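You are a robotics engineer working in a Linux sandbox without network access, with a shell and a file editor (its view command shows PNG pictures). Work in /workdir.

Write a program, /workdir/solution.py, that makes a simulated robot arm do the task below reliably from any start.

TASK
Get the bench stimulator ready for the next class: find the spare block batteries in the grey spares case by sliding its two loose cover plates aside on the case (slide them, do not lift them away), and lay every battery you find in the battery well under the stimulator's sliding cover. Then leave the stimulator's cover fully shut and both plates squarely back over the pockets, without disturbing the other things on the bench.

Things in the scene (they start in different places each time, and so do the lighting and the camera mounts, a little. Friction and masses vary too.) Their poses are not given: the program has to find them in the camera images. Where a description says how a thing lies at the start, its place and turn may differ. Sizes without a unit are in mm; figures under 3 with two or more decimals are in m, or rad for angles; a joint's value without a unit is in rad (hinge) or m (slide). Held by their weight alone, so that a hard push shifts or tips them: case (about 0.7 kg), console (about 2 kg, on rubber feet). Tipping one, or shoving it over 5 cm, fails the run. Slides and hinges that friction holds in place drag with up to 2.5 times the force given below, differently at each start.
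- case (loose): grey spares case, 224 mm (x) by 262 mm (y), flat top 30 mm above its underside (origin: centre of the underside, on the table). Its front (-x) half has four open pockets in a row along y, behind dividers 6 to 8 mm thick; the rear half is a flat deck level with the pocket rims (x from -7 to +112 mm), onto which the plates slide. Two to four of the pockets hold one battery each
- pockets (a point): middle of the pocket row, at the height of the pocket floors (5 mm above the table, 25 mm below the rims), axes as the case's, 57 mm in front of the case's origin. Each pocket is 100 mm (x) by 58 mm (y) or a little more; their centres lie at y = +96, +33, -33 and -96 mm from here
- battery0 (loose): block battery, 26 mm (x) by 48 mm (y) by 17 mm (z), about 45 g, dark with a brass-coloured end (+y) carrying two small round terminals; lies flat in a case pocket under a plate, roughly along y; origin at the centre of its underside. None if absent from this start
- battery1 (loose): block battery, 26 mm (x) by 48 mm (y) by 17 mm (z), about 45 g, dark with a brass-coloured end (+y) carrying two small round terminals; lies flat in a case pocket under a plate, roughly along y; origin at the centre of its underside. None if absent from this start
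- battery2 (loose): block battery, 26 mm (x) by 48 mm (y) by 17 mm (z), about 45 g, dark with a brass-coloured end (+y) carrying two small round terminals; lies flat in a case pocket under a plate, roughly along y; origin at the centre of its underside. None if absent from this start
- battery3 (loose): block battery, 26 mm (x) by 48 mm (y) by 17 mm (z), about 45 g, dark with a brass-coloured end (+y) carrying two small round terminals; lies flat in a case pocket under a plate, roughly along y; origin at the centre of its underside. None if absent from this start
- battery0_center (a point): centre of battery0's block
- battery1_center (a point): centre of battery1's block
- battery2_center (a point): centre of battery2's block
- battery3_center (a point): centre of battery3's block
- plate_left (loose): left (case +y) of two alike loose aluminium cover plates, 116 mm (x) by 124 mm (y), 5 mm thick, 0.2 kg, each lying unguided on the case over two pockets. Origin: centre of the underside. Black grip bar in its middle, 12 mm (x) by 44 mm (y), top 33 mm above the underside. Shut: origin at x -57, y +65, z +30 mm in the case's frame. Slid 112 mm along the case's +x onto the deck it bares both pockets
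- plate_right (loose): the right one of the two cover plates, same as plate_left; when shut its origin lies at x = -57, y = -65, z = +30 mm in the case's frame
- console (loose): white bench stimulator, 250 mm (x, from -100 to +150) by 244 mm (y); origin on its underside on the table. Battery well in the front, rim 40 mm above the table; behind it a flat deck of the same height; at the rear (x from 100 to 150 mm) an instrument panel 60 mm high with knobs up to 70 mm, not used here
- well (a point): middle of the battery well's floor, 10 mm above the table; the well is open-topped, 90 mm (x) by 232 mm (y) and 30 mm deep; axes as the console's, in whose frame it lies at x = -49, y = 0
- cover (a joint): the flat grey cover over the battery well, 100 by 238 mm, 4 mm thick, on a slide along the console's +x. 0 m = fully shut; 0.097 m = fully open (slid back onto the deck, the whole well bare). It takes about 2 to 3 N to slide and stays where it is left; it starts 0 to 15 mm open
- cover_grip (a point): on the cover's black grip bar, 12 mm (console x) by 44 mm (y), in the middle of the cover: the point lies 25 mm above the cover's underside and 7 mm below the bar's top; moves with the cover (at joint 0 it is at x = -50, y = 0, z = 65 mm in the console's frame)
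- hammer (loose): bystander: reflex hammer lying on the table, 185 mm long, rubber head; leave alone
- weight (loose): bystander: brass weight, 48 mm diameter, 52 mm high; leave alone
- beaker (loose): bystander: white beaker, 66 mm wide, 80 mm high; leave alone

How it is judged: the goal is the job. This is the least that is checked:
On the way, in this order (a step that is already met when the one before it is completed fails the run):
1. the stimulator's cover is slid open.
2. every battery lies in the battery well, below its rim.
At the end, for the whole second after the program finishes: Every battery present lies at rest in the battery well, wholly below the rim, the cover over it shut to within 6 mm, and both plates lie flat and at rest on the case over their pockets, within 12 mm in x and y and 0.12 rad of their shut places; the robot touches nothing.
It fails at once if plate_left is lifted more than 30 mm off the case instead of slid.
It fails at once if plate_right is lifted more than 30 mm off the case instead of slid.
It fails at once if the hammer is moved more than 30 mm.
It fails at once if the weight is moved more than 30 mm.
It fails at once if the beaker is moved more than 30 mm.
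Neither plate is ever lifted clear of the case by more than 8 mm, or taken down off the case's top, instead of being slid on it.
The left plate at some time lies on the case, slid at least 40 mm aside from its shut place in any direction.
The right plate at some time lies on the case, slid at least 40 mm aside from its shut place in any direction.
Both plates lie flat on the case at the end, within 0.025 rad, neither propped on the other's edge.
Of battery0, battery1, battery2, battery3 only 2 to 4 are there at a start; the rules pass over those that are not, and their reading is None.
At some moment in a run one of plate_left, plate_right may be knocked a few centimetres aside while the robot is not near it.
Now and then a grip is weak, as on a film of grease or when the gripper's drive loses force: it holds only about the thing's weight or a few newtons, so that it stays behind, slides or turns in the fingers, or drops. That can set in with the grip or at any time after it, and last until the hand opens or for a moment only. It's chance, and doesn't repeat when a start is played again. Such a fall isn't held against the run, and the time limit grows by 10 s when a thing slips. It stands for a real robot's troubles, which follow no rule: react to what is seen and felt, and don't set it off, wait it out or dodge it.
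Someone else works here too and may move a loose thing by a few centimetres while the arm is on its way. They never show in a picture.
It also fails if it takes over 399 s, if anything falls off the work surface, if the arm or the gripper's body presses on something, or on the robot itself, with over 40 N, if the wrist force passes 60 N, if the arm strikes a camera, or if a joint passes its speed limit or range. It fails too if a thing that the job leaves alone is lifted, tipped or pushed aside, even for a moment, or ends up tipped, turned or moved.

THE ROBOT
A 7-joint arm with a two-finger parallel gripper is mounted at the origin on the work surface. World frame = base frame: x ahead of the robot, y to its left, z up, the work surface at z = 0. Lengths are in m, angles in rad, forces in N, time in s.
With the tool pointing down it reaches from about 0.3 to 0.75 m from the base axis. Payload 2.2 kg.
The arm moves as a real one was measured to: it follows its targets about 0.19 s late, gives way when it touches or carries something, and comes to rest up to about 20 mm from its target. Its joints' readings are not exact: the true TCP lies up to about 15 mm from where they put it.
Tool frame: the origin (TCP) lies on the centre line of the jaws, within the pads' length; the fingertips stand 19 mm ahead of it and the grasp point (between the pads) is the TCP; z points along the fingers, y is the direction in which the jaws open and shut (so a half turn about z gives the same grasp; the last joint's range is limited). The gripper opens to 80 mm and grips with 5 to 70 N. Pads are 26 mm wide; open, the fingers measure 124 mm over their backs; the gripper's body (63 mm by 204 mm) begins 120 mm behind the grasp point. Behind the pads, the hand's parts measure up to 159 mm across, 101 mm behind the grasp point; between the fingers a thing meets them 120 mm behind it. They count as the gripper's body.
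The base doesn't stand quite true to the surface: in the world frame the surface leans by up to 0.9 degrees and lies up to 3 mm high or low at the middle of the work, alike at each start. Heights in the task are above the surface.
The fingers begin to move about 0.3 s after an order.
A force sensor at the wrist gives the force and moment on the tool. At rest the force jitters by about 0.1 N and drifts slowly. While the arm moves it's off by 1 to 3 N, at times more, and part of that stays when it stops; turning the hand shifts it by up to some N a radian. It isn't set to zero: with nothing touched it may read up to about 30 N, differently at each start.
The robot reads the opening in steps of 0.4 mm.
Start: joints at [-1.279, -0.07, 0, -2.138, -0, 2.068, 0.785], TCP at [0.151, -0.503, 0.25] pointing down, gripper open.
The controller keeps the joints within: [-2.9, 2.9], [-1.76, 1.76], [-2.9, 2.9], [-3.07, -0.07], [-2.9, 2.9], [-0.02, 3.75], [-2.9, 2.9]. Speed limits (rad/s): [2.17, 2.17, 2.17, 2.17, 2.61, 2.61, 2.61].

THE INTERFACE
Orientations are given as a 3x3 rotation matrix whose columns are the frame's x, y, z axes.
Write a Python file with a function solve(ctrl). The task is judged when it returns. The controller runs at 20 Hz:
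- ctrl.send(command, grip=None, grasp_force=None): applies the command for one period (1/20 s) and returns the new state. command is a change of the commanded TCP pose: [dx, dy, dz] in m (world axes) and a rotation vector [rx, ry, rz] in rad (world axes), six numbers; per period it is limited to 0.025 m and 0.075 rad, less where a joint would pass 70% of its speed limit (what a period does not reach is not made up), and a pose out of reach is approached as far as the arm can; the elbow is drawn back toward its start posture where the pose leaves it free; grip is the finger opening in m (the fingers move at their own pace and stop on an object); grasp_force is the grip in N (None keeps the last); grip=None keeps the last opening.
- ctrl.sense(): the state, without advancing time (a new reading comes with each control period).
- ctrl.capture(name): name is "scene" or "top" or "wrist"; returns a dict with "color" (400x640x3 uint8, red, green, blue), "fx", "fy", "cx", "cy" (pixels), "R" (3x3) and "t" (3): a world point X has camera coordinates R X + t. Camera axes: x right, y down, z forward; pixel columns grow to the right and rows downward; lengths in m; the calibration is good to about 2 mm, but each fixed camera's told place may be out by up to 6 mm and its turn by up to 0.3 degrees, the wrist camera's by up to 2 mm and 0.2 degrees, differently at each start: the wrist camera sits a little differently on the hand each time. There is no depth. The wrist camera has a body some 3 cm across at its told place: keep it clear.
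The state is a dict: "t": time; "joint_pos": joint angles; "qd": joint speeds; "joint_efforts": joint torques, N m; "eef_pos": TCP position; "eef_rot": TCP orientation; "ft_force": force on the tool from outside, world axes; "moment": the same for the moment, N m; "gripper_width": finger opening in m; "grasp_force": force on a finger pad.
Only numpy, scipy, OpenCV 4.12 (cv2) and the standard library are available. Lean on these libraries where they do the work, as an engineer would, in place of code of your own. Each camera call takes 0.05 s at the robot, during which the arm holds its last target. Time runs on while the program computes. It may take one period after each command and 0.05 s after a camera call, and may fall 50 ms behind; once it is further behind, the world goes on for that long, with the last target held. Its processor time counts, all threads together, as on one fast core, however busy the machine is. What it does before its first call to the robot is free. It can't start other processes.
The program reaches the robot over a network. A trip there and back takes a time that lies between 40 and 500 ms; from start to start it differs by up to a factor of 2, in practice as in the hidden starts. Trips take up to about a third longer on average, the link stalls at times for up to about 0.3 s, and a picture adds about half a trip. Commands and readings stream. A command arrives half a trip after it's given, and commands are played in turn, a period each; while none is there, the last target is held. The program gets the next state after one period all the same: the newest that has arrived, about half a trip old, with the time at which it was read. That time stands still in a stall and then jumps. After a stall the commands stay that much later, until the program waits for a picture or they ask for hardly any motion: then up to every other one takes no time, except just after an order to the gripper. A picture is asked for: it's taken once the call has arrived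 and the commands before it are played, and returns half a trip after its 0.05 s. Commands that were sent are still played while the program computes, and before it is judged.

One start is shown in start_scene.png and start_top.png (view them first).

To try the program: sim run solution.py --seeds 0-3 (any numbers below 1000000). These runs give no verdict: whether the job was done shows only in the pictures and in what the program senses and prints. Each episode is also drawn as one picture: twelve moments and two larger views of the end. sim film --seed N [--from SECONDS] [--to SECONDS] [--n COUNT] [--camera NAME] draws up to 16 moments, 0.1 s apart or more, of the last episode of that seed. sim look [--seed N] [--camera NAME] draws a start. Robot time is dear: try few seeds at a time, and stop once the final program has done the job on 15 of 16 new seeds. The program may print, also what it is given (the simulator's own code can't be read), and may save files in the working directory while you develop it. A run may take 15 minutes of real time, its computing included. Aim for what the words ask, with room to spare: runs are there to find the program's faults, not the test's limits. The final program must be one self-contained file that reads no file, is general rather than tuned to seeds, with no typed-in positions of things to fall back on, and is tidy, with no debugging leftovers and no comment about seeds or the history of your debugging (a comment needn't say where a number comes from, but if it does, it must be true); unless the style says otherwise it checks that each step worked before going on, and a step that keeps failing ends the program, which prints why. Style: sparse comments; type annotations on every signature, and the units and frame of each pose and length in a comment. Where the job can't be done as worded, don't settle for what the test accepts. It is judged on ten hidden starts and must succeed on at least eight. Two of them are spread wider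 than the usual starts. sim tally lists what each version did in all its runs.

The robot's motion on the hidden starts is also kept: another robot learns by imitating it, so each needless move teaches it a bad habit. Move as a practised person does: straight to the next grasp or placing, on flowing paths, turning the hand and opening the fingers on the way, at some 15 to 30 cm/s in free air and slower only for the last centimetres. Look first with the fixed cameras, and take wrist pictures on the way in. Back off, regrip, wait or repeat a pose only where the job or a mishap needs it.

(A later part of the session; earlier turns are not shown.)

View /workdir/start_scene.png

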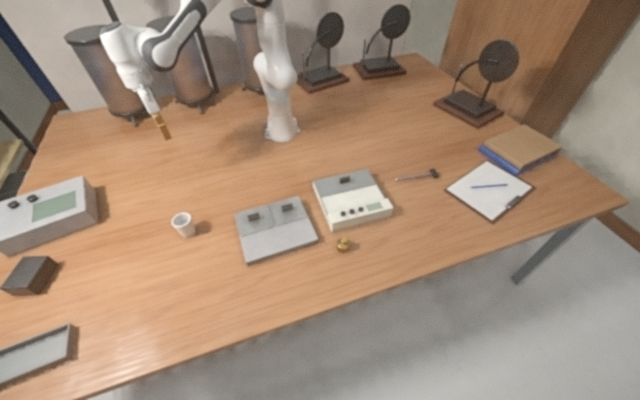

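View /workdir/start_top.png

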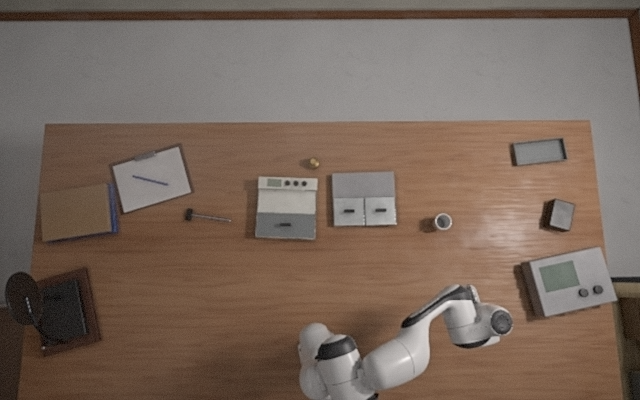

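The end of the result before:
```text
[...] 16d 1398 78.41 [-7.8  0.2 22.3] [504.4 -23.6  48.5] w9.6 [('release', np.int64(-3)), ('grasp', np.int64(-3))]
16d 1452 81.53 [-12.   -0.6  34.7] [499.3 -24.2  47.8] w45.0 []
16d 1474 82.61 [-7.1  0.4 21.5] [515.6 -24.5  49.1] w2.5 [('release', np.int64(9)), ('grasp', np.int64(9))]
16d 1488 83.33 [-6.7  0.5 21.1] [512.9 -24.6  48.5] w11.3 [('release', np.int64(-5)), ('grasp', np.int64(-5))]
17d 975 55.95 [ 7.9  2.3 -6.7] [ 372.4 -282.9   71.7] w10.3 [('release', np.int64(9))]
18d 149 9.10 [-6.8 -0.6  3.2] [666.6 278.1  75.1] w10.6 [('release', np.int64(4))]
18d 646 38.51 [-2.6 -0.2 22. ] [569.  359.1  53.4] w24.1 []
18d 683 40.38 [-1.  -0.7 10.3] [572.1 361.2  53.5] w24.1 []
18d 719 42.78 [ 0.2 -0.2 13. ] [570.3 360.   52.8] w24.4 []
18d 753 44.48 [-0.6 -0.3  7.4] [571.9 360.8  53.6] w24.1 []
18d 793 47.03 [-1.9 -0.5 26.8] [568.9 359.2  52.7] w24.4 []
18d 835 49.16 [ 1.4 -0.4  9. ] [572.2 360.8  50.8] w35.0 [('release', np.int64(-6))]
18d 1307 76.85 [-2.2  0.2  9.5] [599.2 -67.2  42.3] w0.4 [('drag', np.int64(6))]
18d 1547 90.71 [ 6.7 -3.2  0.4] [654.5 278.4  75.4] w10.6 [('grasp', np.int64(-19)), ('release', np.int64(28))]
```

```bash
cd /workdir && export OMP_NUM_THREADS=1 && python3 dev/rp.py 16d:4,12,13,14,15,9 && cp pics/w.png pics/w1.png && python3 dev/rp.py 18d:4,5,6,7,10,20
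```

View /workdir/pics/w1.png

View /workdir/pics/w.png

```text
16d 4 0.17 case [ 511.1 -289.8    0.9][  9.4   0.3 -49.1]1.00 [47.4 65.7 -2.8]0.99 [ 47.3 -64.9   4.1]1.00 | [-60.6  96.1  -4.9]0.75@5-22 [-54.7 -95.6  61.8]1.00@5-22
16d 12 0.15 case [ 511.1 -290.2    1.1][  9.4   0.2 -49.4]1.00 [47.3 65.8 -1.7]1.00 [ 47.2 -66.    1. ]0.00? | [-59.8  93.4 342.3]0.67@5-22
16d 13 0.15 case [ 511.1 -289.7    1.2][  9.3   0.2 -49.6]1.00 [47.3 65.7 -2.6]1.00 [ 47.2 -65.1   5.7]1.00 | [ -82.5  112.6 4720. ]1.00@5-22 [ -37.1   94.7 -116.8]1.00@5-22
16d 14 0.11 console [479.5 133.2   3.6][  9.5  -0.3 102.8]0.45 [48.8  0.   0. ]0.00? | [-50.1  81.7  -1.1]0.00?@10-27 [ -60.2  -67.5 1698.8]1.00@10-27 [ -42.7 -153.1   66.3]0.92@0-17
16d 15 0.16 console [479.5 133.2   3.6][  9.5  -0.3 102.8]0.39? [48.8  0.   0. ]0.00? | [-50.1  81.7  -1.1]0.00?@10-27 [ -60.1  -67.8 1696.8]1.00@10-27 [ -33.4 -152.6    6.1]0.92@0-17
16d 9 0.09 case [ 511.3 -290.3    1. ][  9.4   0.3 -49.1]0.37? [47.3 66.5  0.9]0.00? [ 47.2 -65.7   2.6]0.00? |
18d 4 0.11 console [618.9 279.5   5.1][ 9.6 -0.  19.4]0.87 [47.  0.  0.]0.00? |
18d 5 0.09 console [618.5 278.4   5.1][ 9.6 -0.  19.4]1.00 [49.  0.  0.]1.00 | [ -54.    95.8 -147.9]0.92@5-22
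18d 6 0.08 console [618.7 277.7   5.1][ 9.6 -0.  19.4]1.00 [49.  0.  0.]0.00? | [ -53.3   96.2 -130.6]0.88@5-22 [-64.4 -29.   64.9]0.96@5-22
18d 7 0.06 console [618.9 276.7   5.2][ 9.6 -0.  19.4]0.94 [49.  0.  0.]0.00? |
18d 10 0.14 console [618.4 278.1   5.4][ 9.6 -0.1 19.6]1.00 [49.3  0.   0. ]1.00 | [-31.8  84.8 440.4]0.96@10-27 [-61.2  58.8 404.1]1.00@10-27
18d 20 0.09 case [ 675.3 -108.5    1. ][   9.6    0.6 -131.3]1.00 [-55.1  58.    5. ]0.85 [ 49.2 -64.8   5.9]0.97 |
```

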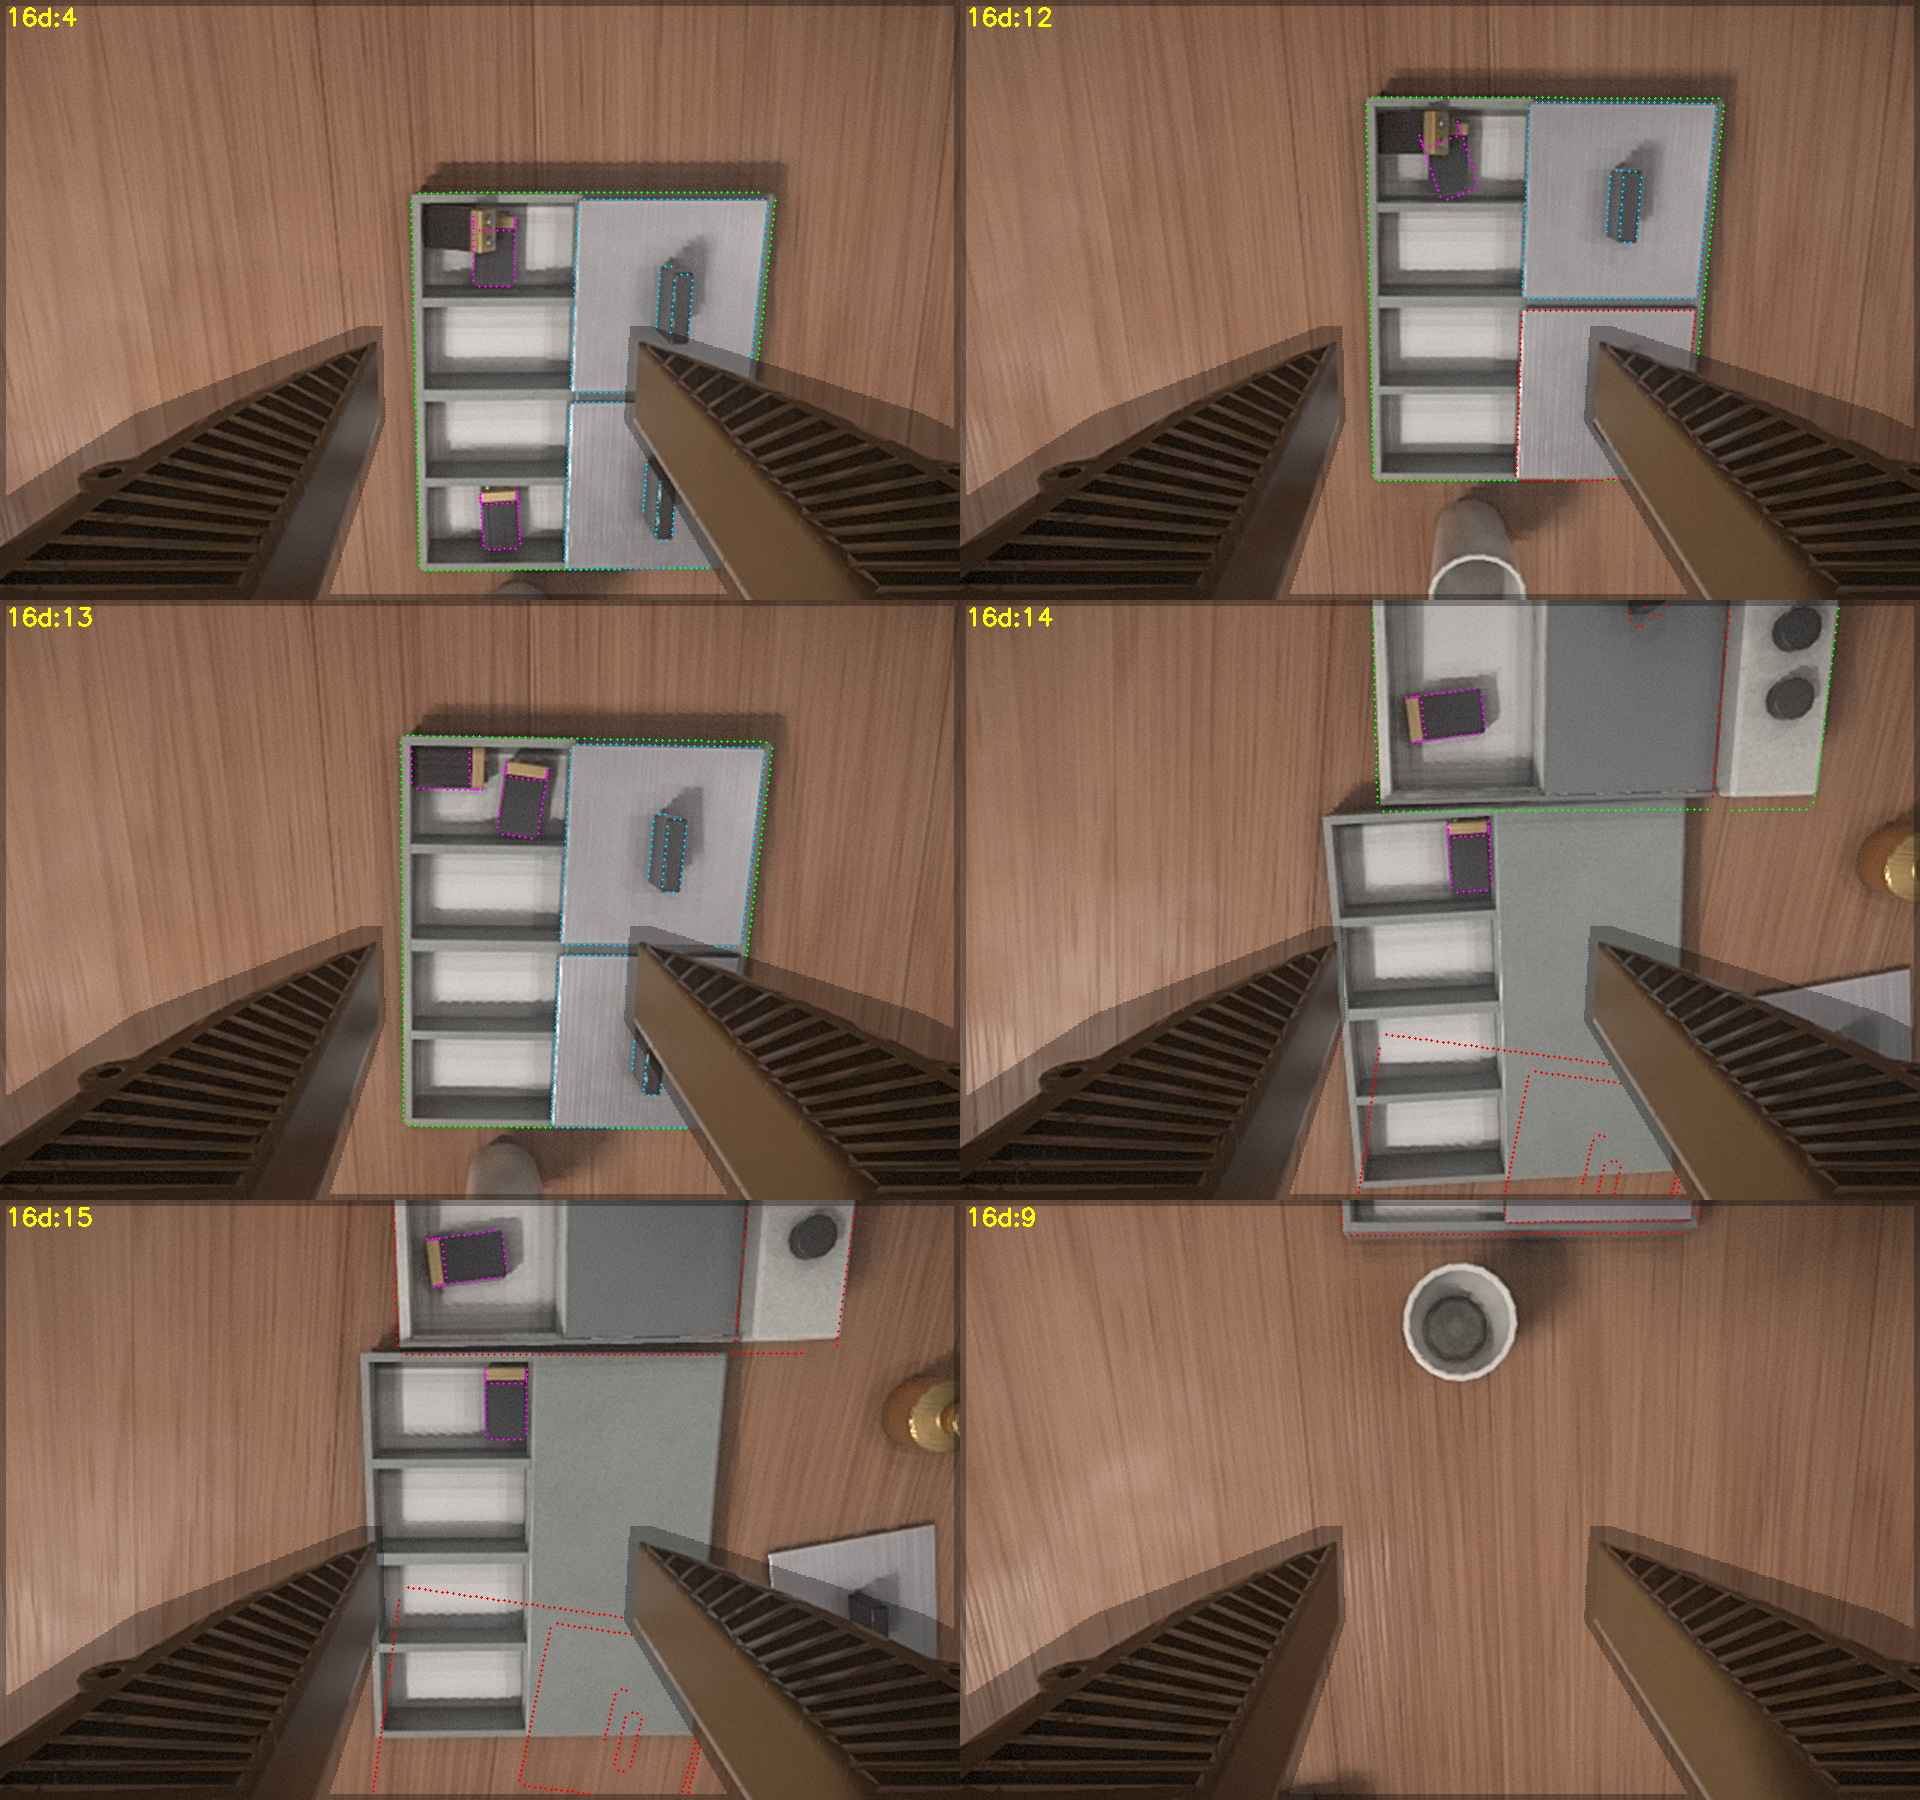

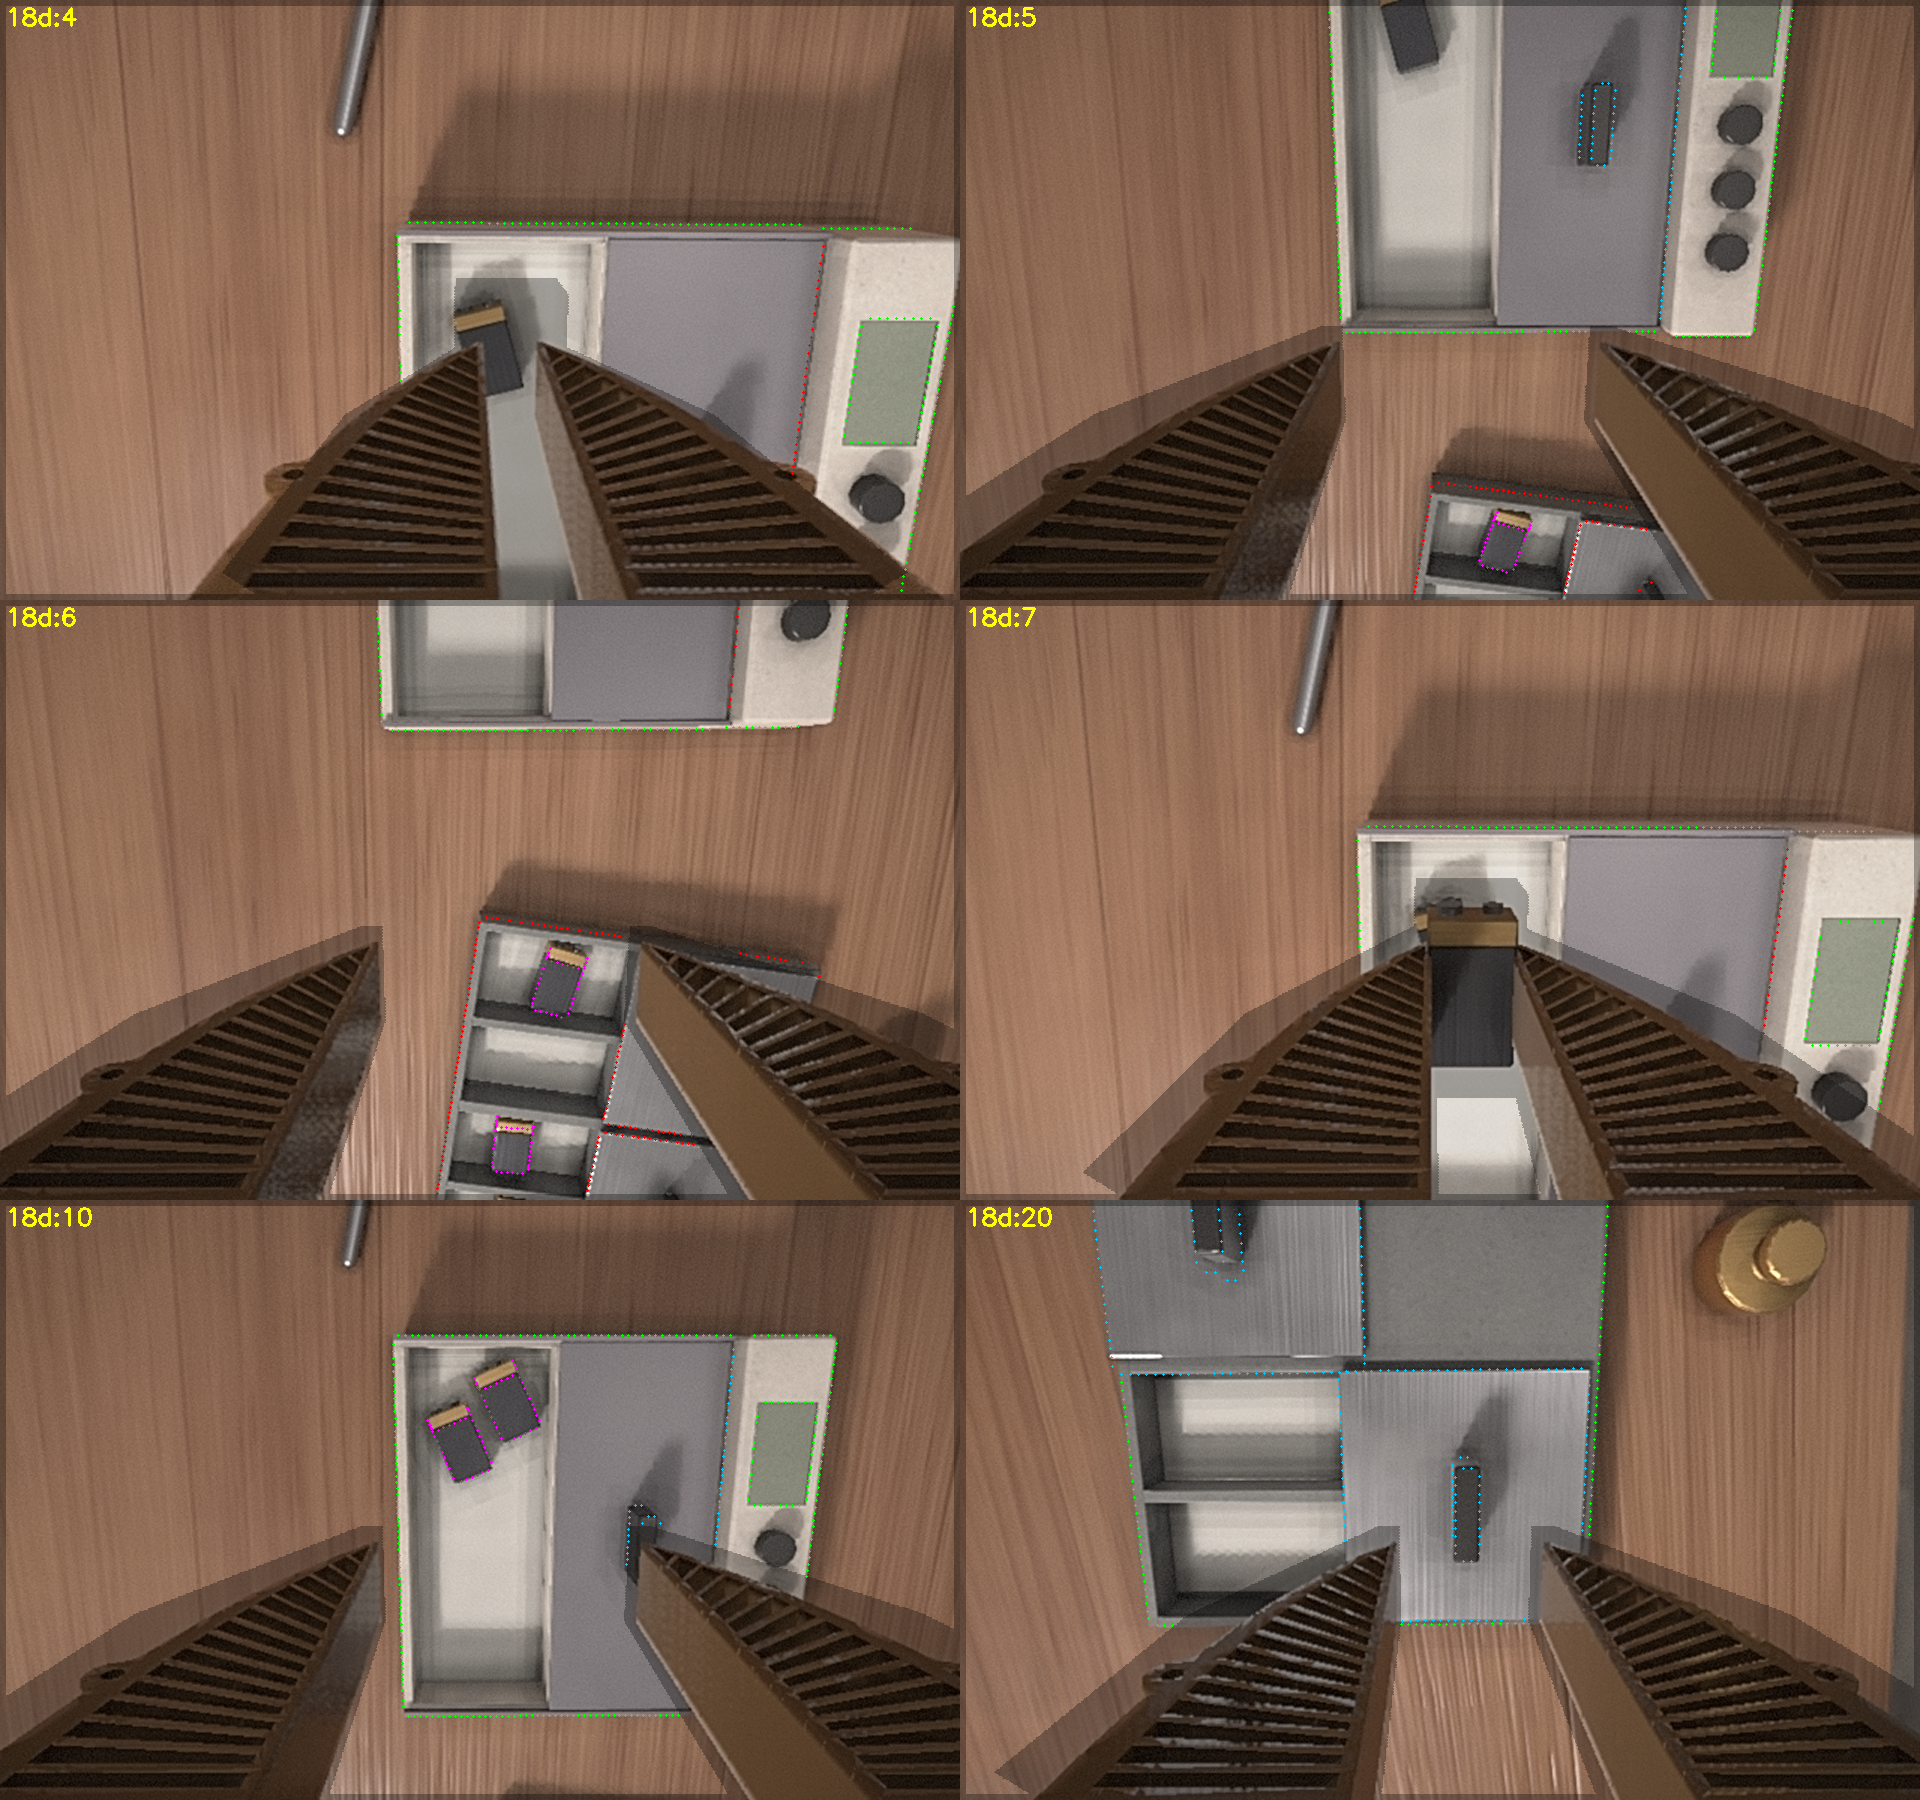

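```bash
cd /workdir && export OMP_NUM_THREADS=1 && python3 - <<'E'
exec(open('dev/ed.py').read())
sub(B,'''        depth = np.arange(0, 0.03, 0.002)
        points = grid(np.r_[opening / 2 + depth, -opening / 2 - depth], np.linspace(-0.016, 0.016, 9))
''','''        out = np.arange(0.001, opening / 2 + 0.03, 0.002)  # from the middle, as nothing else may be gripped
        points = grid(np.r_[out, -out], np.linspace(-0.016, 0.016, 9))
''')
sub(B,"SAME_SPOT = 0.016","BATTERY_WIDTHS = ((0.013, 0.0185), (0.022, 0.0275), (0.039, 0.051))  # openings read when one is gripped\nSAME_SPOT = 0.016")
sub(J,"widths: tuple[float, float], then: Sequence[Array] = ()) -> bool:\n        \"\"\"Grip with the fingertips at `hand` (world; jaws along its x), expecting a width (m) in a range.",
"widths: Sequence[Vector], then: Sequence[Array] = ()) -> bool:\n        \"\"\"Grip with the fingertips at `hand` (world; jaws along its x), expecting one of some ranges of width (m).")
sub(J,"        if widths[0] < arm.close(GRIP_FORCE) < widths[1] and arm","        width = arm.close(GRIP_FORCE)\n        if any(low < width < high for low, high in widths) and arm")
sub(J,"(0.008, 0.016)","[(0.008, 0.016)]")
sub(J,"(0.036, 0.048)","[(0.036, 0.048)]")
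sub(J,"(0.013, 0.055)","BATTERY_WIDTHS")
sub(J,"self.searches < 2","self.searches < 3")
sub(J,"[self.last_had - [0, 0.04, 0], self.last_had - [0, 0.16, 0],","[*self.last_had + grid([0], (-0.06, 0.07, -0.19)),")
between(J,"        def dropped(","def solve(",'''        def dropped() -> bool:
            self.last_had = arm.tcp
            return arm.width < 0.012

        for last_try in (False, False, False, True):
            if not arm.follow(self.flight(console, (*choose_slot()[:2, 3], LOOK), None), dropped):
                return
            self.look(console, extent)
            self.fresh = False
            if dropped():
                return
            if console.shell.sighted != bench.pictures and not last_try:
                continue
            slot = choose_slot()
            if not arm.follow(self.descent(apply(console.pose @ slot, hold), heading(console.pose @ slot)), dropped):
                return
            down = arm.wait(1.5, lambda: arm.tcp[2] < arm.position[2] + 0.012)  # past the rim and the others
            if dropped():
                return
            # If the way down was blocked, the slot is taken all the same, until a picture shows it empty.
            console.batteries.append(battery_part(size, WELL.z[0], (*slot[:2, 3], heading(slot @ in_hand))))
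            if down or last_try:
                return self.release(letting_go)


''')
sub(J,'''        def dropped(''','''        def choose_slot() -> Pose:
            if (slot := bench.free_slot(extent, letting_go)) is None:
                raise Failure("no room left in the well")
            return slot

        def dropped(''')
E
bash dev/go.sh 19-21 dev/inj_drop.py d | python3 dev/short.py; python3 dev/pk.py 19d 20d 21d
```

```text
seed 19: ran (115.67 s, 1.23 s of it while the program computed)
 peaks (forces smoothed over 0.04 s; joint_speed as a share of its limit): {'wrist_N': 6.05, 'joint_speed': 0.46}; upsets: ['plate_right knocked at 12.3 s']
 printed:
 5.1 look0 console [560.6 347. 4. y7.2]1.00 [-49. 0. 0.]1.00 |
 7.3 grasp err[ 1.6 1.3 -1.5] w10.6 F[ -4.7 -11.7 11.8] True
 9.2 release err[-4.3 0.1 0.5] w10.6 F[-10.1 -10.8 11.5]
 12.8 look1 case [ 447.5 -307.5 -1.5 y-139.9]1.00 [-52.6 66.4 3.6]1.00 [-21.8 -62.4 67.3]0.80 |
 15.1 grasp err[-0.2 0.8 1.6] w10.3 F[ -4.3 -10. 10.9] True
 16.7 release err[-1.1 1.3 3.2] w10.3 F[ -4. -10.1 11.5]
 18.6 look2 case [ 447.9 -307.8 -1.4 y-139.7]0.91 [49. 65. 0.]1.00? [-84.3 -58.6 26.2]0.86 | [-65.3 33.6 104.9]1.00@5-22
 21.1 grasp err[-0.3 0.4 1.1] w9.6 F[ -3.7 -10.3 10.4] True
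 23.0 release err[-1.1 0.8 3.3] w8.5 F[-4.3 -9.7 11.9]
 24.8 look3 case [ 446.9 -307.3 -1.4 y-139.5]0.90 [47.3 64.7 -2.3]0.98 [ 49. -65. 0.]0.86? | [-65.6 33.5 87.1]1.00@5-22 [-55.9 -33.8 -39.8]1.00@5-22 [ -58.4 95.6 -145.7]0.96@5-22 [ -53.4 -95.9 -108.1]0.96@5-22 LOST
 26.5 look4 case [ 448.1 -308.2 -1.3 y-139.]1.00 [47.3 64.7 -2.3]0.98? [ 47.3 -90.5 8.8]1.00 | [-65.6 33.5 87.1]1.00?@5-22 [-55.9 -34.4 -97.7]1.00@5-22 [ -58.4 95.6 -145.7]0.96?@5-22 [ -53.7 -95.6 -133.6]0.96@5-22
 29.1 grasp err[-1.7 0.4 0.2] w23.7 F[ -4.1 -10.5 10.3] True
 DROP after 38 steps
 34.0 look5 console [560.6 347. 4. y7.2]1.00? [47. 0. 0.]1.00? | [-146. -290.8 -81.4]1.00@0-17
 36.3 grasp err[-1.3 -0.9 2.4] w24.4 F[ -4. -10.2 10.5] True
 39.2 look6 console [560.7 347.2 4. y7.2]0.91 [47. 0. 0.]1.00? |
 40.9 release err[1. 0.8 1. ] w23.7 F[ -4.2 -10.7 11.2]
 44.6 look7 case [ 447.2 -308.3 -1.4 y-138.5]1.00 [47.5 65.3 -5.2]1.00 [ 47.3 -90.5 8.8]1.00? | [-65.4 34.5 98.1]1.00@5-22 [-55.6 -32.6 -26.8]1.00@5-22 [ -57.8 96.3 -153.2]1.00@5-22
 46.6 grasp err[-2. 1.5 1.9] w23.7 F[-4.1 -9.9 10.9] True
 DROP after 2 steps
 49.9 look8 case [ 447.3 -307.7 -1.3 y-138.5]0.99 [47.8 64.9 -2.7]0.96 [ 47.5 -90.4 6.4]1.00 | [-64.8 33.6 100.9]1.00@5-22 [-55.6 -33.6 -31.4]1.00@5-22 [ -63.9 96.5 -153.1]1.00@5-22
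 52.3 grasp err[-1.9 1.2 1.2] w23.7 F[ -4.1 -10. 10.3] True
 56.3 look9 console [560.6 346.8 4.1 y7.]1.00 [48.8 0. 0. ]1.00 | [-48.1 85.8 -1.5]1.00@10-27
 58.0 release err[0.9 0.5 1.3] w23.7 F[ -4.5 -10.7 14.2]
 61.6 look10 case [ 447.1 -307.9 -1.3 y-138.1]1.00 [47.6 65.1 -4.7]1.00 [ 47.5 -90.4 6.4]1.00? | [-55.6 -32.4 -35.8]1.00@5-22 [ -63.7 97. -147.2]1.00@5-22
 63.6 grasp err[-2.1 1.6 2.3] w23.7 F[ -4.1 -10. 11.2] True
 DROP after 13 steps
 67.3 look11 case [ 446.7 -307.8 -1.3 y-138.1]0.48 [47.9 65.9 -5.9]1.00 [ 47.5 -90.4 6.4]1.00? | [-55.6 -32.4 -35.8]1.00?@5-22 [-30.6 196.7 6.5]0.92@0-17
 69.7 grasp err[-1.6 0.3 1.8] w23.7 F[ -4.1 -10.5 10.5] True
 73.0 look12 console [560.6 346.8 4.1 y7.]1.00 [48.7 0. 0. ]1.00 | [-48.1 85.3 -1.2]1.00@10-27 [-48.5 29. -1.3]1.00@10-27
 74.7 release err[0.4 0.2 1.5] w23.7 F[ -4.6 -10.4 11.7]
 78.5 look13 case [ 447.5 -308.2 -1.3 y-137.9]0.98 [47.6 64.8 -2.2]0.99 [ 47.5 -90.4 6.4]1.00? | [-55.6 -32.9 -33.1]1.00@5-22
 80.6 grasp err[-2.1 2. 0.5] w23.7 F[ -4.4 -10.1 11.9] True
 DROP after 4 steps
 83.9 look14 case [ 447.6 -308.5 -1.2 y-137.8]0.99 [47.8 65.1 -3.1]0.97 [ 47.1 -90.1 9.8]1.00 | [-64.6 -35.6 33.2]1.00@5-22
 86.2 grasp err[-1.7 0.9 1.1] w23.7 F[ -4.1 -10.2 10.6] True
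 90.0 look15 console [560.7 346.8 4.1 y7.1]1.00 [48.7 0. 0. ]1.00 | [-48.1 85.3 -1.2]1.00?@10-27 [-48.4 29. -0.1]1.00@10-27 [-49.1 -28. -6. ]1.00@10-27
 91.7 release err[ 0.1 -0.3 1.1] w23.7 F[ -4.7 -10.9 13.9]
 93.3 look16 console [560.7 346.1 4.2 y7.1]1.00 [48.6 0. 0. ]1.00 | [-48.1 85.3 -1.2]1.00?@10-27 [-48.4 29. -0.1]1.00?@10-27 [-49.2 -27.6 -6.9]1.00@10-27 [-49.9 -83.7 -8.3]1.00@10-27
 95.6 grasp err[-1.6 -1.3 -0.6] w11.0 F[-4.1 -9.9 9.7] True
 97.7 release err[ 6.5 0. -0.3] w10.6 F[ 0.9 -11. 8.5]
 101.0 look17 case [ 447.8 -307.9 -1.2 y-138.2]1.00 [48. 64.9 -3.7]1.00 [ 47.1 -90.1 9.8]1.00? |
 103.0 grasp err[-0.1 0.1 -0.5] w10.6 F[ -4.3 -10.2 11.7] True
 105.4 release err[ 1.7 -1.1 2.7] w10.3 F[ -4. -10.7 10.7]
 107.4 look18 case [ 448.3 -308.5 -1.2 y-138.]1.00 [-57. 65. 0.]1.00? [ 47.6 -90.2 9. ]1.00 |
 109.4 grasp err[-0.2 -0.8 -0.9] w10.3 F[ -4.4 -10.2 10.9] True
 111.8 release err[ 3. -5.2 2.6] w10.3 F[ -3.7 -11.1 11.4]
 113.5 look19 case [ 447.7 -307.7 -1.2 y-138.1]0.99 [-56.4 64.1 -2.5]1.00 [-56.7 -65.5 -1. ]1.00 |
 Done: the batteries are in the well, the cover and both plates are shut.
 LOG /workdir/data/run_26401_1799223547.pkl
seed 20: ran (124.77 s, 1.57 s of it while the program computed)
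 peaks (forces smoothed over 0.04 s; joint_speed as a share of its limit): {'wrist_N': 13.17, 'joint_speed': 0.57}; upsets: ['console was moved 26 mm at 3.2 s']
 printed:
 4.1 look0 console [433.8 234.2 4. y146.1]1.00 [-39.8 0. 0. ]1.00 |
 6.2 grasp err[ 0.6 -0.5 1.9] w10.3 F[ 9.9 -3.5 4.3] True
 7.9 release err[-4.3 -1. 0.3] w10.3 F[ 5.7 -4.3 3.1]
 10.9 look1 case [ 553.2 -345.6 -1.6 y5.1]0.77 [-56.5 65.5 -5.3]0.98 [-59.2 -67.9 6. ]1.00 |
 12.9 grasp err[ 0.1 -0. 0. ] w10.3 F[10.5 -3.1 2.9] True
 14.6 release err[-0.5 0.3 3.3] w10.3 F[10.4 -2.7 3.2]
 16.4 look2 case [ 553. -345.7 -1.6 y5.3]1.00 [49. 65. 0.]0.98? [-59. -67.5 10.1]0.99 | [-55.5 33.6 80.5]0.96@5-22
 18.3 grasp err[-0.3 -1. -0.5] w10.3 F[11. -3. 2.5] True
 19.9 release err[-0.8 1.6 3.2] w10.3 F[10.5 -2.4 3.7]
 21.6 look3 case [ 552.4 -346. -1.5 y5.2]1.00 [48.5 65.3 1.2]1.00 [ 49. -65. 0.]0.99? | [-54.7 33.2 80.3]1.00@5-22 [-67.1 94.9 -14. ]1.00@5-22 [-65.8 -97. -81.2]1.00@5-22 [-54.7 -33.8 178. ]0.96@5-22
 23.8 grasp err[-1. 0. 0.4] w24.1 F[11. -3. 2.1] True
 DROP after 12 steps
 27.1 look4 case [ 552. -346. -1.5 y5.1]0.78 [48.5 65.3 1.2]1.00? [ 49. -65. 0.]0.99? | [-67.8 95.4 -6.7]1.00@5-22 [-54.3 -33. 172.7]0.96@5-22 [-26.6 98. 253.3]1.00@5-22
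 28.5 look5 case [ 552. -339.2 -1.4 y5.6]0.53 [48.5 65.3 1.2]1.00? [ 49. -65. 0.]0.99? | [-67.2 88.6 7.4]1.00@5-22 [-54.3 -33. 172.7]0.96?@5-22 [-26.3 91.5 203.6]1.00@5-22
 30.6 look6 case [ 552. -347.8 -1.4 y4.6]1.00 [48.7 67. 2.3]1.00 [ 49.1 -61.7 3.7]0.99 | [-54.4 -32.5 187. ]0.96@5-22 [-26.3 91.5 203.6]1.00?@5-22 [-66. -95.3 -55.8]1.00@5-22
 33.0 grasp err[-1.2 -0.1 -0.5] w24.4 F[10.9 -2.9 1.9] True
 37.1 look7 console [434. 234.2 4.1 y146.]0.78 [47. 0. 0.]1.00? |
 38.8 release err[-1.5 -1.7 0.2] w24.1 F[10.7 -3. 1.6]
 40.6 look8 console [433.4 234.3 4.1 y145.6]1.00 [48.8 0. 0. ]1.00 | [-50.8 83. 2.5]1.00@10-27
 41.9 look9 console [434.4 228.2 4. y142.6]0.97 [48.2 0. 0. ]0.85 | [-50.7 88.3 7.1]1.00@10-27
 44.0 look10 console [434.2 228.2 4. y142.6]0.49 [48.2 0. 0. ]0.85? | [-50.7 88.3 7.1]1.00?@10-27
 46.6 look11 case [ 552.3 -347.5 -1.4 y4.8]1.00 [48.7 67. 2.3]1.00? [ 49.1 -61.9 4.6]1.00 | [-26.3 91.5 203.6]1.00?@5-22 [-65.3 -95.3 -83.7]1.00@5-22
 48.8 grasp err[ 0.1 0.1 -1.8] w24.1 F[10.8 -3.1 3.5] True
 DROP after 10 steps
 52.0 look12 case [ 552.2 -347.5 -1.3 y4.7]1.00 [48.7 66.9 1.8]1.00 [ 49.1 -57.4 5.6]0.95 | [-27.5 98.9 218.6]1.00@5-22 [-67.6 96. 3.9]1.00@5-22 [ -52.2 -92.3 3193.8]0.96@5-22
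 54.4 grasp err[-3.8 2.2 0.1] w24.1 F[10.7 -3. 1.9] True
 58.2 look13 console [433.7 234.7 4.1 y142.8]1.00 [48.7 0. 0. ]1.00 | [-50.9 82.5 5.8]1.00@10-27
 59.8 release err[-1.3 -1.9 1.2] w24.1 F[10.9 -3.1 1.8]
 63.1 look14 case [ 552.5 -346.8 -1.2 y4.5]0.76 [48.7 66.6 -1.6]0.98 [ 49.1 -57.4 5.6]0.95? | [-27.3 99.2 229.4]1.00@5-22 [-67.8 96.3 -0.7]1.00@5-22
 65.3 drag err[14.8 -0.1 8. ] w0.4 F[10.2 -2.5 7.6]
 67.1 look15 case [ 552.1 -346.2 -1.2 y4.2]0.99 [48.7 65.9 0.5]0.99 [ 49.1 -57.4 5.6]0.95? | [-27.1 97.9 235.1]1.00@5-22 [-73.1 90.2 64.5]1.00@5-22
 69.4 grasp err[-1.3 0.1 0.5] w24.1 F[10.8 -3. 2. ] True
 DROP after 14 steps
 72.7 look16 case [ 551.8 -346.2 -1.2 y4.2]0.59 [48.7 65.9 0.5]0.99? [ 49.1 -57.4 5.6]0.95? | [-26.6 98.8 242.8]1.00@5-22 [-80.3 215.9 216.7]0.79@0-17
 75.2 grasp err[-2.1 -1.9 1.5] w24.1 F[10.9 -3.1 2.2] True
 77.8 look17 console [433.8 234.8 4.1 y143.1]1.00 [48.7 0. 0. ]1.00 | [-50.9 82. 6.5]1.00@10-27 [ -50.9 26.2 -3138. ]0.96@10-27
 79.5 release err[-1.7 -1.7 1.2] w24.1 F[11.1 -2.9 1.7]
 82.4 look18 case [ 552.4 -346. -1.1 y4.2]1.00 [49. 66.2 4.2]1.00 [ 49.1 -57.4 5.6]0.95? | [-26.6 98.5 240.4]1.00@5-22
 84.3 drag err[14. 3.2 8.1] w0.4 F[ 9.8 -2.4 7.6]
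 86.2 look19 case [ 552.3 -345.6 -1.1 y4.2]0.94 [48.7 65.3 -0.1]0.99 [ 49.2 -63.9 4.1]0.95 | [-32.4 91.3 190.3]0.96@5-22
 88.6 drag err[24.4 -5.5 7.9] w0.4 F[12.2 -2.3 6.7]
 90.4 look20 case [ 552.2 -345.5 -1. y4.2]0.91 [48.7 65. 2. ]0.98 [ 49.1 -64. 3.7]1.00 | [-50. 93.2 211.3]1.00@5-22
 92.7 grasp err[-1.5 0.5 0. ] w24.4 F[11. -3.1 2.2] True
 DROP after 1 steps
 95.4 look21 case [ 552.1 -345.3 -1. y4.]0.90 [48.8 65. 2.8]0.99 [ 49.1 -64. 3.7]1.00? | [-57.1 91.9 241.1]0.96@5-22
 97.7 grasp err[-1.2 0.3 0.2] w24.1 F[11.1 -2.9 2.5] True
 100.5 look22 console [433.9 234.9 4.1 y143.3]1.00 [48.6 0. 0. ]1.00 | [-50.9 82. 6.5]1.00?@10-27 [ -50.8 24.7 -3143.7]1.00@10-27 [-51. -28.4 -3.1]1.00@10-27
 102.2 release err[-2. -1.8 1.2] w24.1 F[10.7 -3. 1.6]
 103.7 look23 console [433.7 234.7 4. y143.4]1.00 [48.6 0. 0. ]1.00 | [-50.9 82. 6.5]1.00?@10-27 [ -50.7 24.6 -3143.9]1.00@10-27 [-51. -28.8 -1.5]1.00@10-27 [-51.2 -85.1 4.6]1.00@10-27
 105.9 grasp err[-1.1 -1.3 0.3] w10.3 F[11.1 -3.4 1.5] True
 108.0 release err[ 4.2 0.9 -0. ] w10.3 F[16.6 -2.1 -3.5]
 111.1 look24 case [ 552.2 -345.4 -0.9 y3.8]1.00 [49.5 65.2 7.2]0.98 [ 49.1 -64. 3.7]1.00? |
 113.1 grasp err[ 0.7 -0.4 -1.5] w10.3 F[10.3 -2.8 4.2] True
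 115.4 release err[ 4.3 -3. 2.7] w10.3 F[11.3 -3.7 2.5]
 117.2 look25 case [ 552.6 -345.8 -0.8 y3.4]1.00 [-57. 65. 0.]0.98? [ 49.1 -66.1 9.3]1.00 |
 119.1 grasp err[ 0.8 -1.3 -1.5] w10.3 F[10.3 -3.1 1.8] True
 121.5 release err[ 2. -4.4 -0.5] w11.7 F[10.7 -3. 2. ]
 123.0 look26 case [ 552.4 -346.2 -0.8 y3.7]1.00 [-55.9 64.9 -0.6]1.00 [-56.8 -64.9 -2. ]1.00 |
 Done: the batteries are in the well, the cover and both plates are shut.
 LOG /workdir/data/run_26402_1799223565.pkl
seed 21: ran (108.39 s, 2.63 s of it while the program computed)
 peaks (forces smoothed over 0.04 s; joint_speed as a share of its limit): {'wrist_N': 13.7, 'joint_speed': 0.55}; upsets: ['plate_left knocked at 40.5 s']
 printed:
 3.6 look0 console [ 430.6 -283.6 -0.5 y-119.2]1.00 [-43.2 0. 0. ]0.93 |
 5.6 grasp err[-0.6 -0.7 1.1] w10.3 F[-6.4 6.4 -0.3] True
 7.4 release err[-5. 0.6 0.2] w10.3 F[-11.2 6.5 -0.1]
 10.7 look1 case [515.6 321.1 4.8 y-126.3]1.00 [-54.8 59.8 3.4]0.99 [-58. -64. -4.8]1.00 |
 12.7 grasp err[1. 0.2 1.5] w11.0 F[-5.7 6.1 -0.5] True
 14.4 release err[ 0.1 -0.4 3.2] w10.3 F[-6.9 5.7 0.1]
 16.2 look2 case [515.9 322.1 4.9 y-126.3]0.98 [-55. 64. 16.5]1.00 [ 49. -65. 0.]1.00? | [-58. -33. -18.9]1.00@5-22 [-63.8 -95.4 102.3]1.00@5-22
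 18.2 grasp err[ 1.1 1.3 -0.2] w10.3 F[-6.4 5.9 -1.1] True
 19.8 release err[-0.1 -1. 3.2] w10.3 F[-6.6 5.6 0.6]
 21.5 look3 case [515.2 321.7 4.9 y-126.5]1.00 [50.8 64.6 -0.9]0.99 [ 49. -65. 0.]1.00? | [-57.9 -33. -23.1]1.00@5-22 [-62.6 -95.3 98.6]1.00@5-22 [-63.2 97.3 47.6]0.92@5-22 [-53.2 33.5 -36.8]0.92@5-22
 23.6 grasp err[0. 1.6 0.5] w24.4 F[-6.2 5.9 -1.1] True
 DROP after 2 steps
 26.3 look4 case [514.6 321.7 5. y-126.5]0.94 [51. 64.8 -1.4]1.00 [ 49. -65. 0.]1.00? | [-57.8 -33. -77. ]1.00@5-22 [-63.1 -95.3 93.5]1.00@5-22 [ -53.9 33.8 -122.6]1.00@5-22 [-62.2 98.4 84.2]0.96@5-22
 28.6 grasp err[1.1 0.3 0.8] w24.1 F[-5.9 5.6 -0.8] True
 32.0 look5 console [ 430.3 -282.9 -0.5 y-119.4]0.95 [47. 0. 0.]0.93? |
 33.8 release err[-2.8 2.3 1.3] w24.1 F[-6.3 6.1 -1.1]
 36.7 look6 case [514.7 321.6 5.1 y-126.3]1.00 [51. 64.8 -1.4]1.00? [ 50.4 -65.5 -1. ]1.00 | [-57.6 -32.5 -39. ]1.00@5-22 [-62.9 -94.8 91.6]1.00@5-22 [-62.2 98.4 84.2]0.96?@5-22
 38.7 grasp err[-0.9 -1. 1.2] w24.4 F[-6.1 5.7 -0.5] True
 DROP after 8 steps
 41.7 look7 case [514.5 319.8 5. y-126.2]1.00 [51. 64.8 -1.4]1.00? [ 50.4 -65.5 -1. ]1.00? | [-57.6 -32.5 -39. ]1.00?@5-22 [-62.2 98.4 84.2]0.96?@5-22
 43.1 look8 case [514.5 321.1 5. y-126.1]0.96 [51. 64.8 -1.4]1.00? [ 50.7 -65.5 -10.7]0.99 | [-57.3 -32.6 -30. ]1.00@5-22 [-62.2 98.4 84.2]0.96?@5-22 [-47. -90.1 48.2]1.00@5-22
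 45.5 grasp err[ 0.3 -0.1 1.5] w24.1 F[-6.3 5.6 -0.6] True
 48.6 look9 console [ 430.4 -283.5 -0.6 y-119.4]1.00 [47.6 0. 0. ]1.00 | [-52.2 86.7 -1.6]1.00@10-27
 50.3 release err[-2.7 2.2 0.8] w24.1 F[-6.2 6.1 -0.9]
 53.7 look10 case [514.5 321.3 5.1 y-125.9]0.76 [ 45. 60.7 -49.5]0.73 [ 50.6 -65.2 -8.5]0.96 | [-57.2 -32.2 -28.2]1.00@5-22 [-62.2 98.4 84.2]0.96?@5-22
 55.6 grasp err[-0.3 -0.7 0.6] w24.4 F[-6.2 5.8 0.1] True
 DROP after 3 steps
 58.3 look11 case [514.4 321.4 5.1 y-125.6]0.94 [ 45. 60.7 -49.5]0.73? [ 50.6 -65.9 -12.9]1.00 | [-62.2 98.4 84.2]0.96?@5-22 [-49.3 -35.1 -9.6]0.92@5-22
 60.7 grasp err[-2.1 -1.4 1.1] w24.1 F[-6.1 5.7 -0.7] True
 64.2 look12 console [ 430.5 -283.4 -0.6 y-119.2]1.00 [47.5 0. 0. ]1.00 | [-52.2 86.7 -1.6]1.00?@10-27 [-51.9 30.1 -3.1]1.00@10-27
 66.0 release err[-2.5 2.2 0.3] w24.1 F[-6.2 6.2 -0. ]
 70.0 look13 case [514.4 321.3 5.1 y-125.7]1.00 [ 92.1 57.6 -33.6]0.95 [ 50.6 -65.9 -12.9]1.00? | [-61.2 99.2 59.6]1.00@5-22
 72.1 grasp err[ 0.6 0.3 -0.9] w24.1 F[-6.3 5.3 0.5] True
 DROP after 7 steps
 75.0 look14 case [514.3 321.4 5.1 y-125.6]0.97 [ 92.2 57.8 -28.8]1.00 [ 50.7 -65.6 -7.6]0.98 |
 76.4 look15 case [514.4 321.6 5.2 y-125.6]1.00 [ 92.3 57.5 -32.8]0.99 [ 51.1 -66.4 -17.9]1.00 | [ -73. 97.7 -720.1]0.96@5-22
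 78.5 drag err[-9.8 7.4 8.4] w0.4 F[-6.7 5.4 4.8]
 80.4 look16 case [514.4 321.9 5.2 y-125.6]1.00 [ 92.3 57. -30.7]0.99 [ 51.1 -66.4 -17.9]1.00? | [ -61.3 94.4 -709.3]0.96@5-22
 82.6 drag err[12. -6.2 8.2] w0.4 F[-6.7 5.2 4.2]
 84.6 look17 case [514.4 322.1 5.3 y-125.5]1.00 [ 92.2 57. -29.2]0.99 [ 51.1 -66.4 -17.9]1.00? | [ -67. 101.2 -907. ]1.00@5-22
 86.8 drag err[-11.8 8.2 8.3] w0.4 F[-7.4 4.9 4.6]
 89.0 look18 case [514.6 322.3 5.4 y-125.8]1.00 [ 92.4 56.7 -31.8]1.00 [ 51.1 -66.4 -17.9]1.00? | [ -53.3 97.4 -924.8]1.00@5-22
 91.2 drag err[13.3 2.3 8.2] w0.4 F[-7. 5. 4.9]
 93.2 look19 case [514.6 322.3 5.4 y-126.2]0.99 [ 92.3 56.7 -33.2]0.98 [ 50.6 -66.6 -16. ]1.00 | [ -58.4 101.3 -942. ]0.92@5-22
 95.5 drag err[11.9 7.4 8.1] w0.4 F[-7.2 4.9 4.6]
 97.6 look20 case [514.6 322.4 5.5 y-126.5]0.99 [ 92.3 56.8 -31.8]1.00 [ 50.6 -66.6 -16. ]1.00? | [ -61.3 99.7 -947.1]0.96@5-22
 100.0 drag err[-10.6 9.8 8.1] w0.4 F[-6.9 5.1 4.9]
 102.1 look21 case [514.6 322.4 5.5 y-126.9]1.00 [ 92.3 56.9 -31.2]0.99 [ 50.6 -66.6 -16. ]1.00? | [ -48.1 95.2 -951.2]0.92@5-22
 104.7 drag err[13.3 1.9 8. ] w0.4 F[-7.1 5.2 4.4]
 106.8 look22 case [514.6 322.4 5.6 y-127.1]1.00 [ 92.2 56.8 -29.9]0.99 [ 50.6 -66.4 -14. ]0.98 | [ -53.2 99.1 -957.5]1.00@5-22
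 Stopped: this keeps failing: make room round a battery
 LOG /workdir/data/run_26403_1799223522.pkl
seed 19 drawn, picture: /workdir/pics/film_52_19.png
seed 20 drawn, picture: /workdir/pics/film_52_20.png
seed 21 drawn, picture: /workdir/pics/film_52_21.png
3 run
19d 698 40.59 [-1.7 -1.6  7.5] [511.8 429.6  39.9] w23.7 [('release', np.int64(7))]
19d 1708 97.27 [ 7.  -1.7 -3.7] [511.3 343.8  74.3] w10.6 [('release', np.int64(9))]
20d 1143 64.93 [-0.6  0.5  8.2] [ 482.3 -250.6   40.5] w0.4 [('drag', np.int64(8))]
20d 1480 83.89 [-3.7  1.3 17.5] [ 522.7 -247.9   40. ] w0.4 [('drag', np.int64(8))]
20d 1905 107.60 [ 5.5  1.3 -6.7] [384.4 226.   75.3] w10.3 [('release', np.int64(8))]
21d 122 7.16 [-6.7  0.1  2.6] [ 478.2 -290.7   71.8] w10.3 [('release', np.int64(6))]
21d 1385 78.23 [-1.9 -1.5 13.8] [457.5 427.   47. ] w0.4 [('drag', np.int64(7))]
21d 1451 82.33 [-1.8 -1.1  8.6] [461.4 421.6  47.2] w0.4 [('drag', np.int64(8))]
21d 1521 86.43 [-1.8 -1.3 11.8] [459.8 428.3  47.1] w0.4 [('drag', np.int64(7))]
21d 1594 90.88 [-4.8 -4.7 22.7] [470.2 424.2  46.5] w0.4 [('drag', np.int64(7))]
21d 1667 95.25 [-1.2 -1.3  8.5] [467.  429.   47.3] w0.4 [('drag', np.int64(7))]
21d 1815 104.42 [-1.3 -1.3  9.3] [475.6 422.   47.2] w0.4 [('drag', np.int64(7))]
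```

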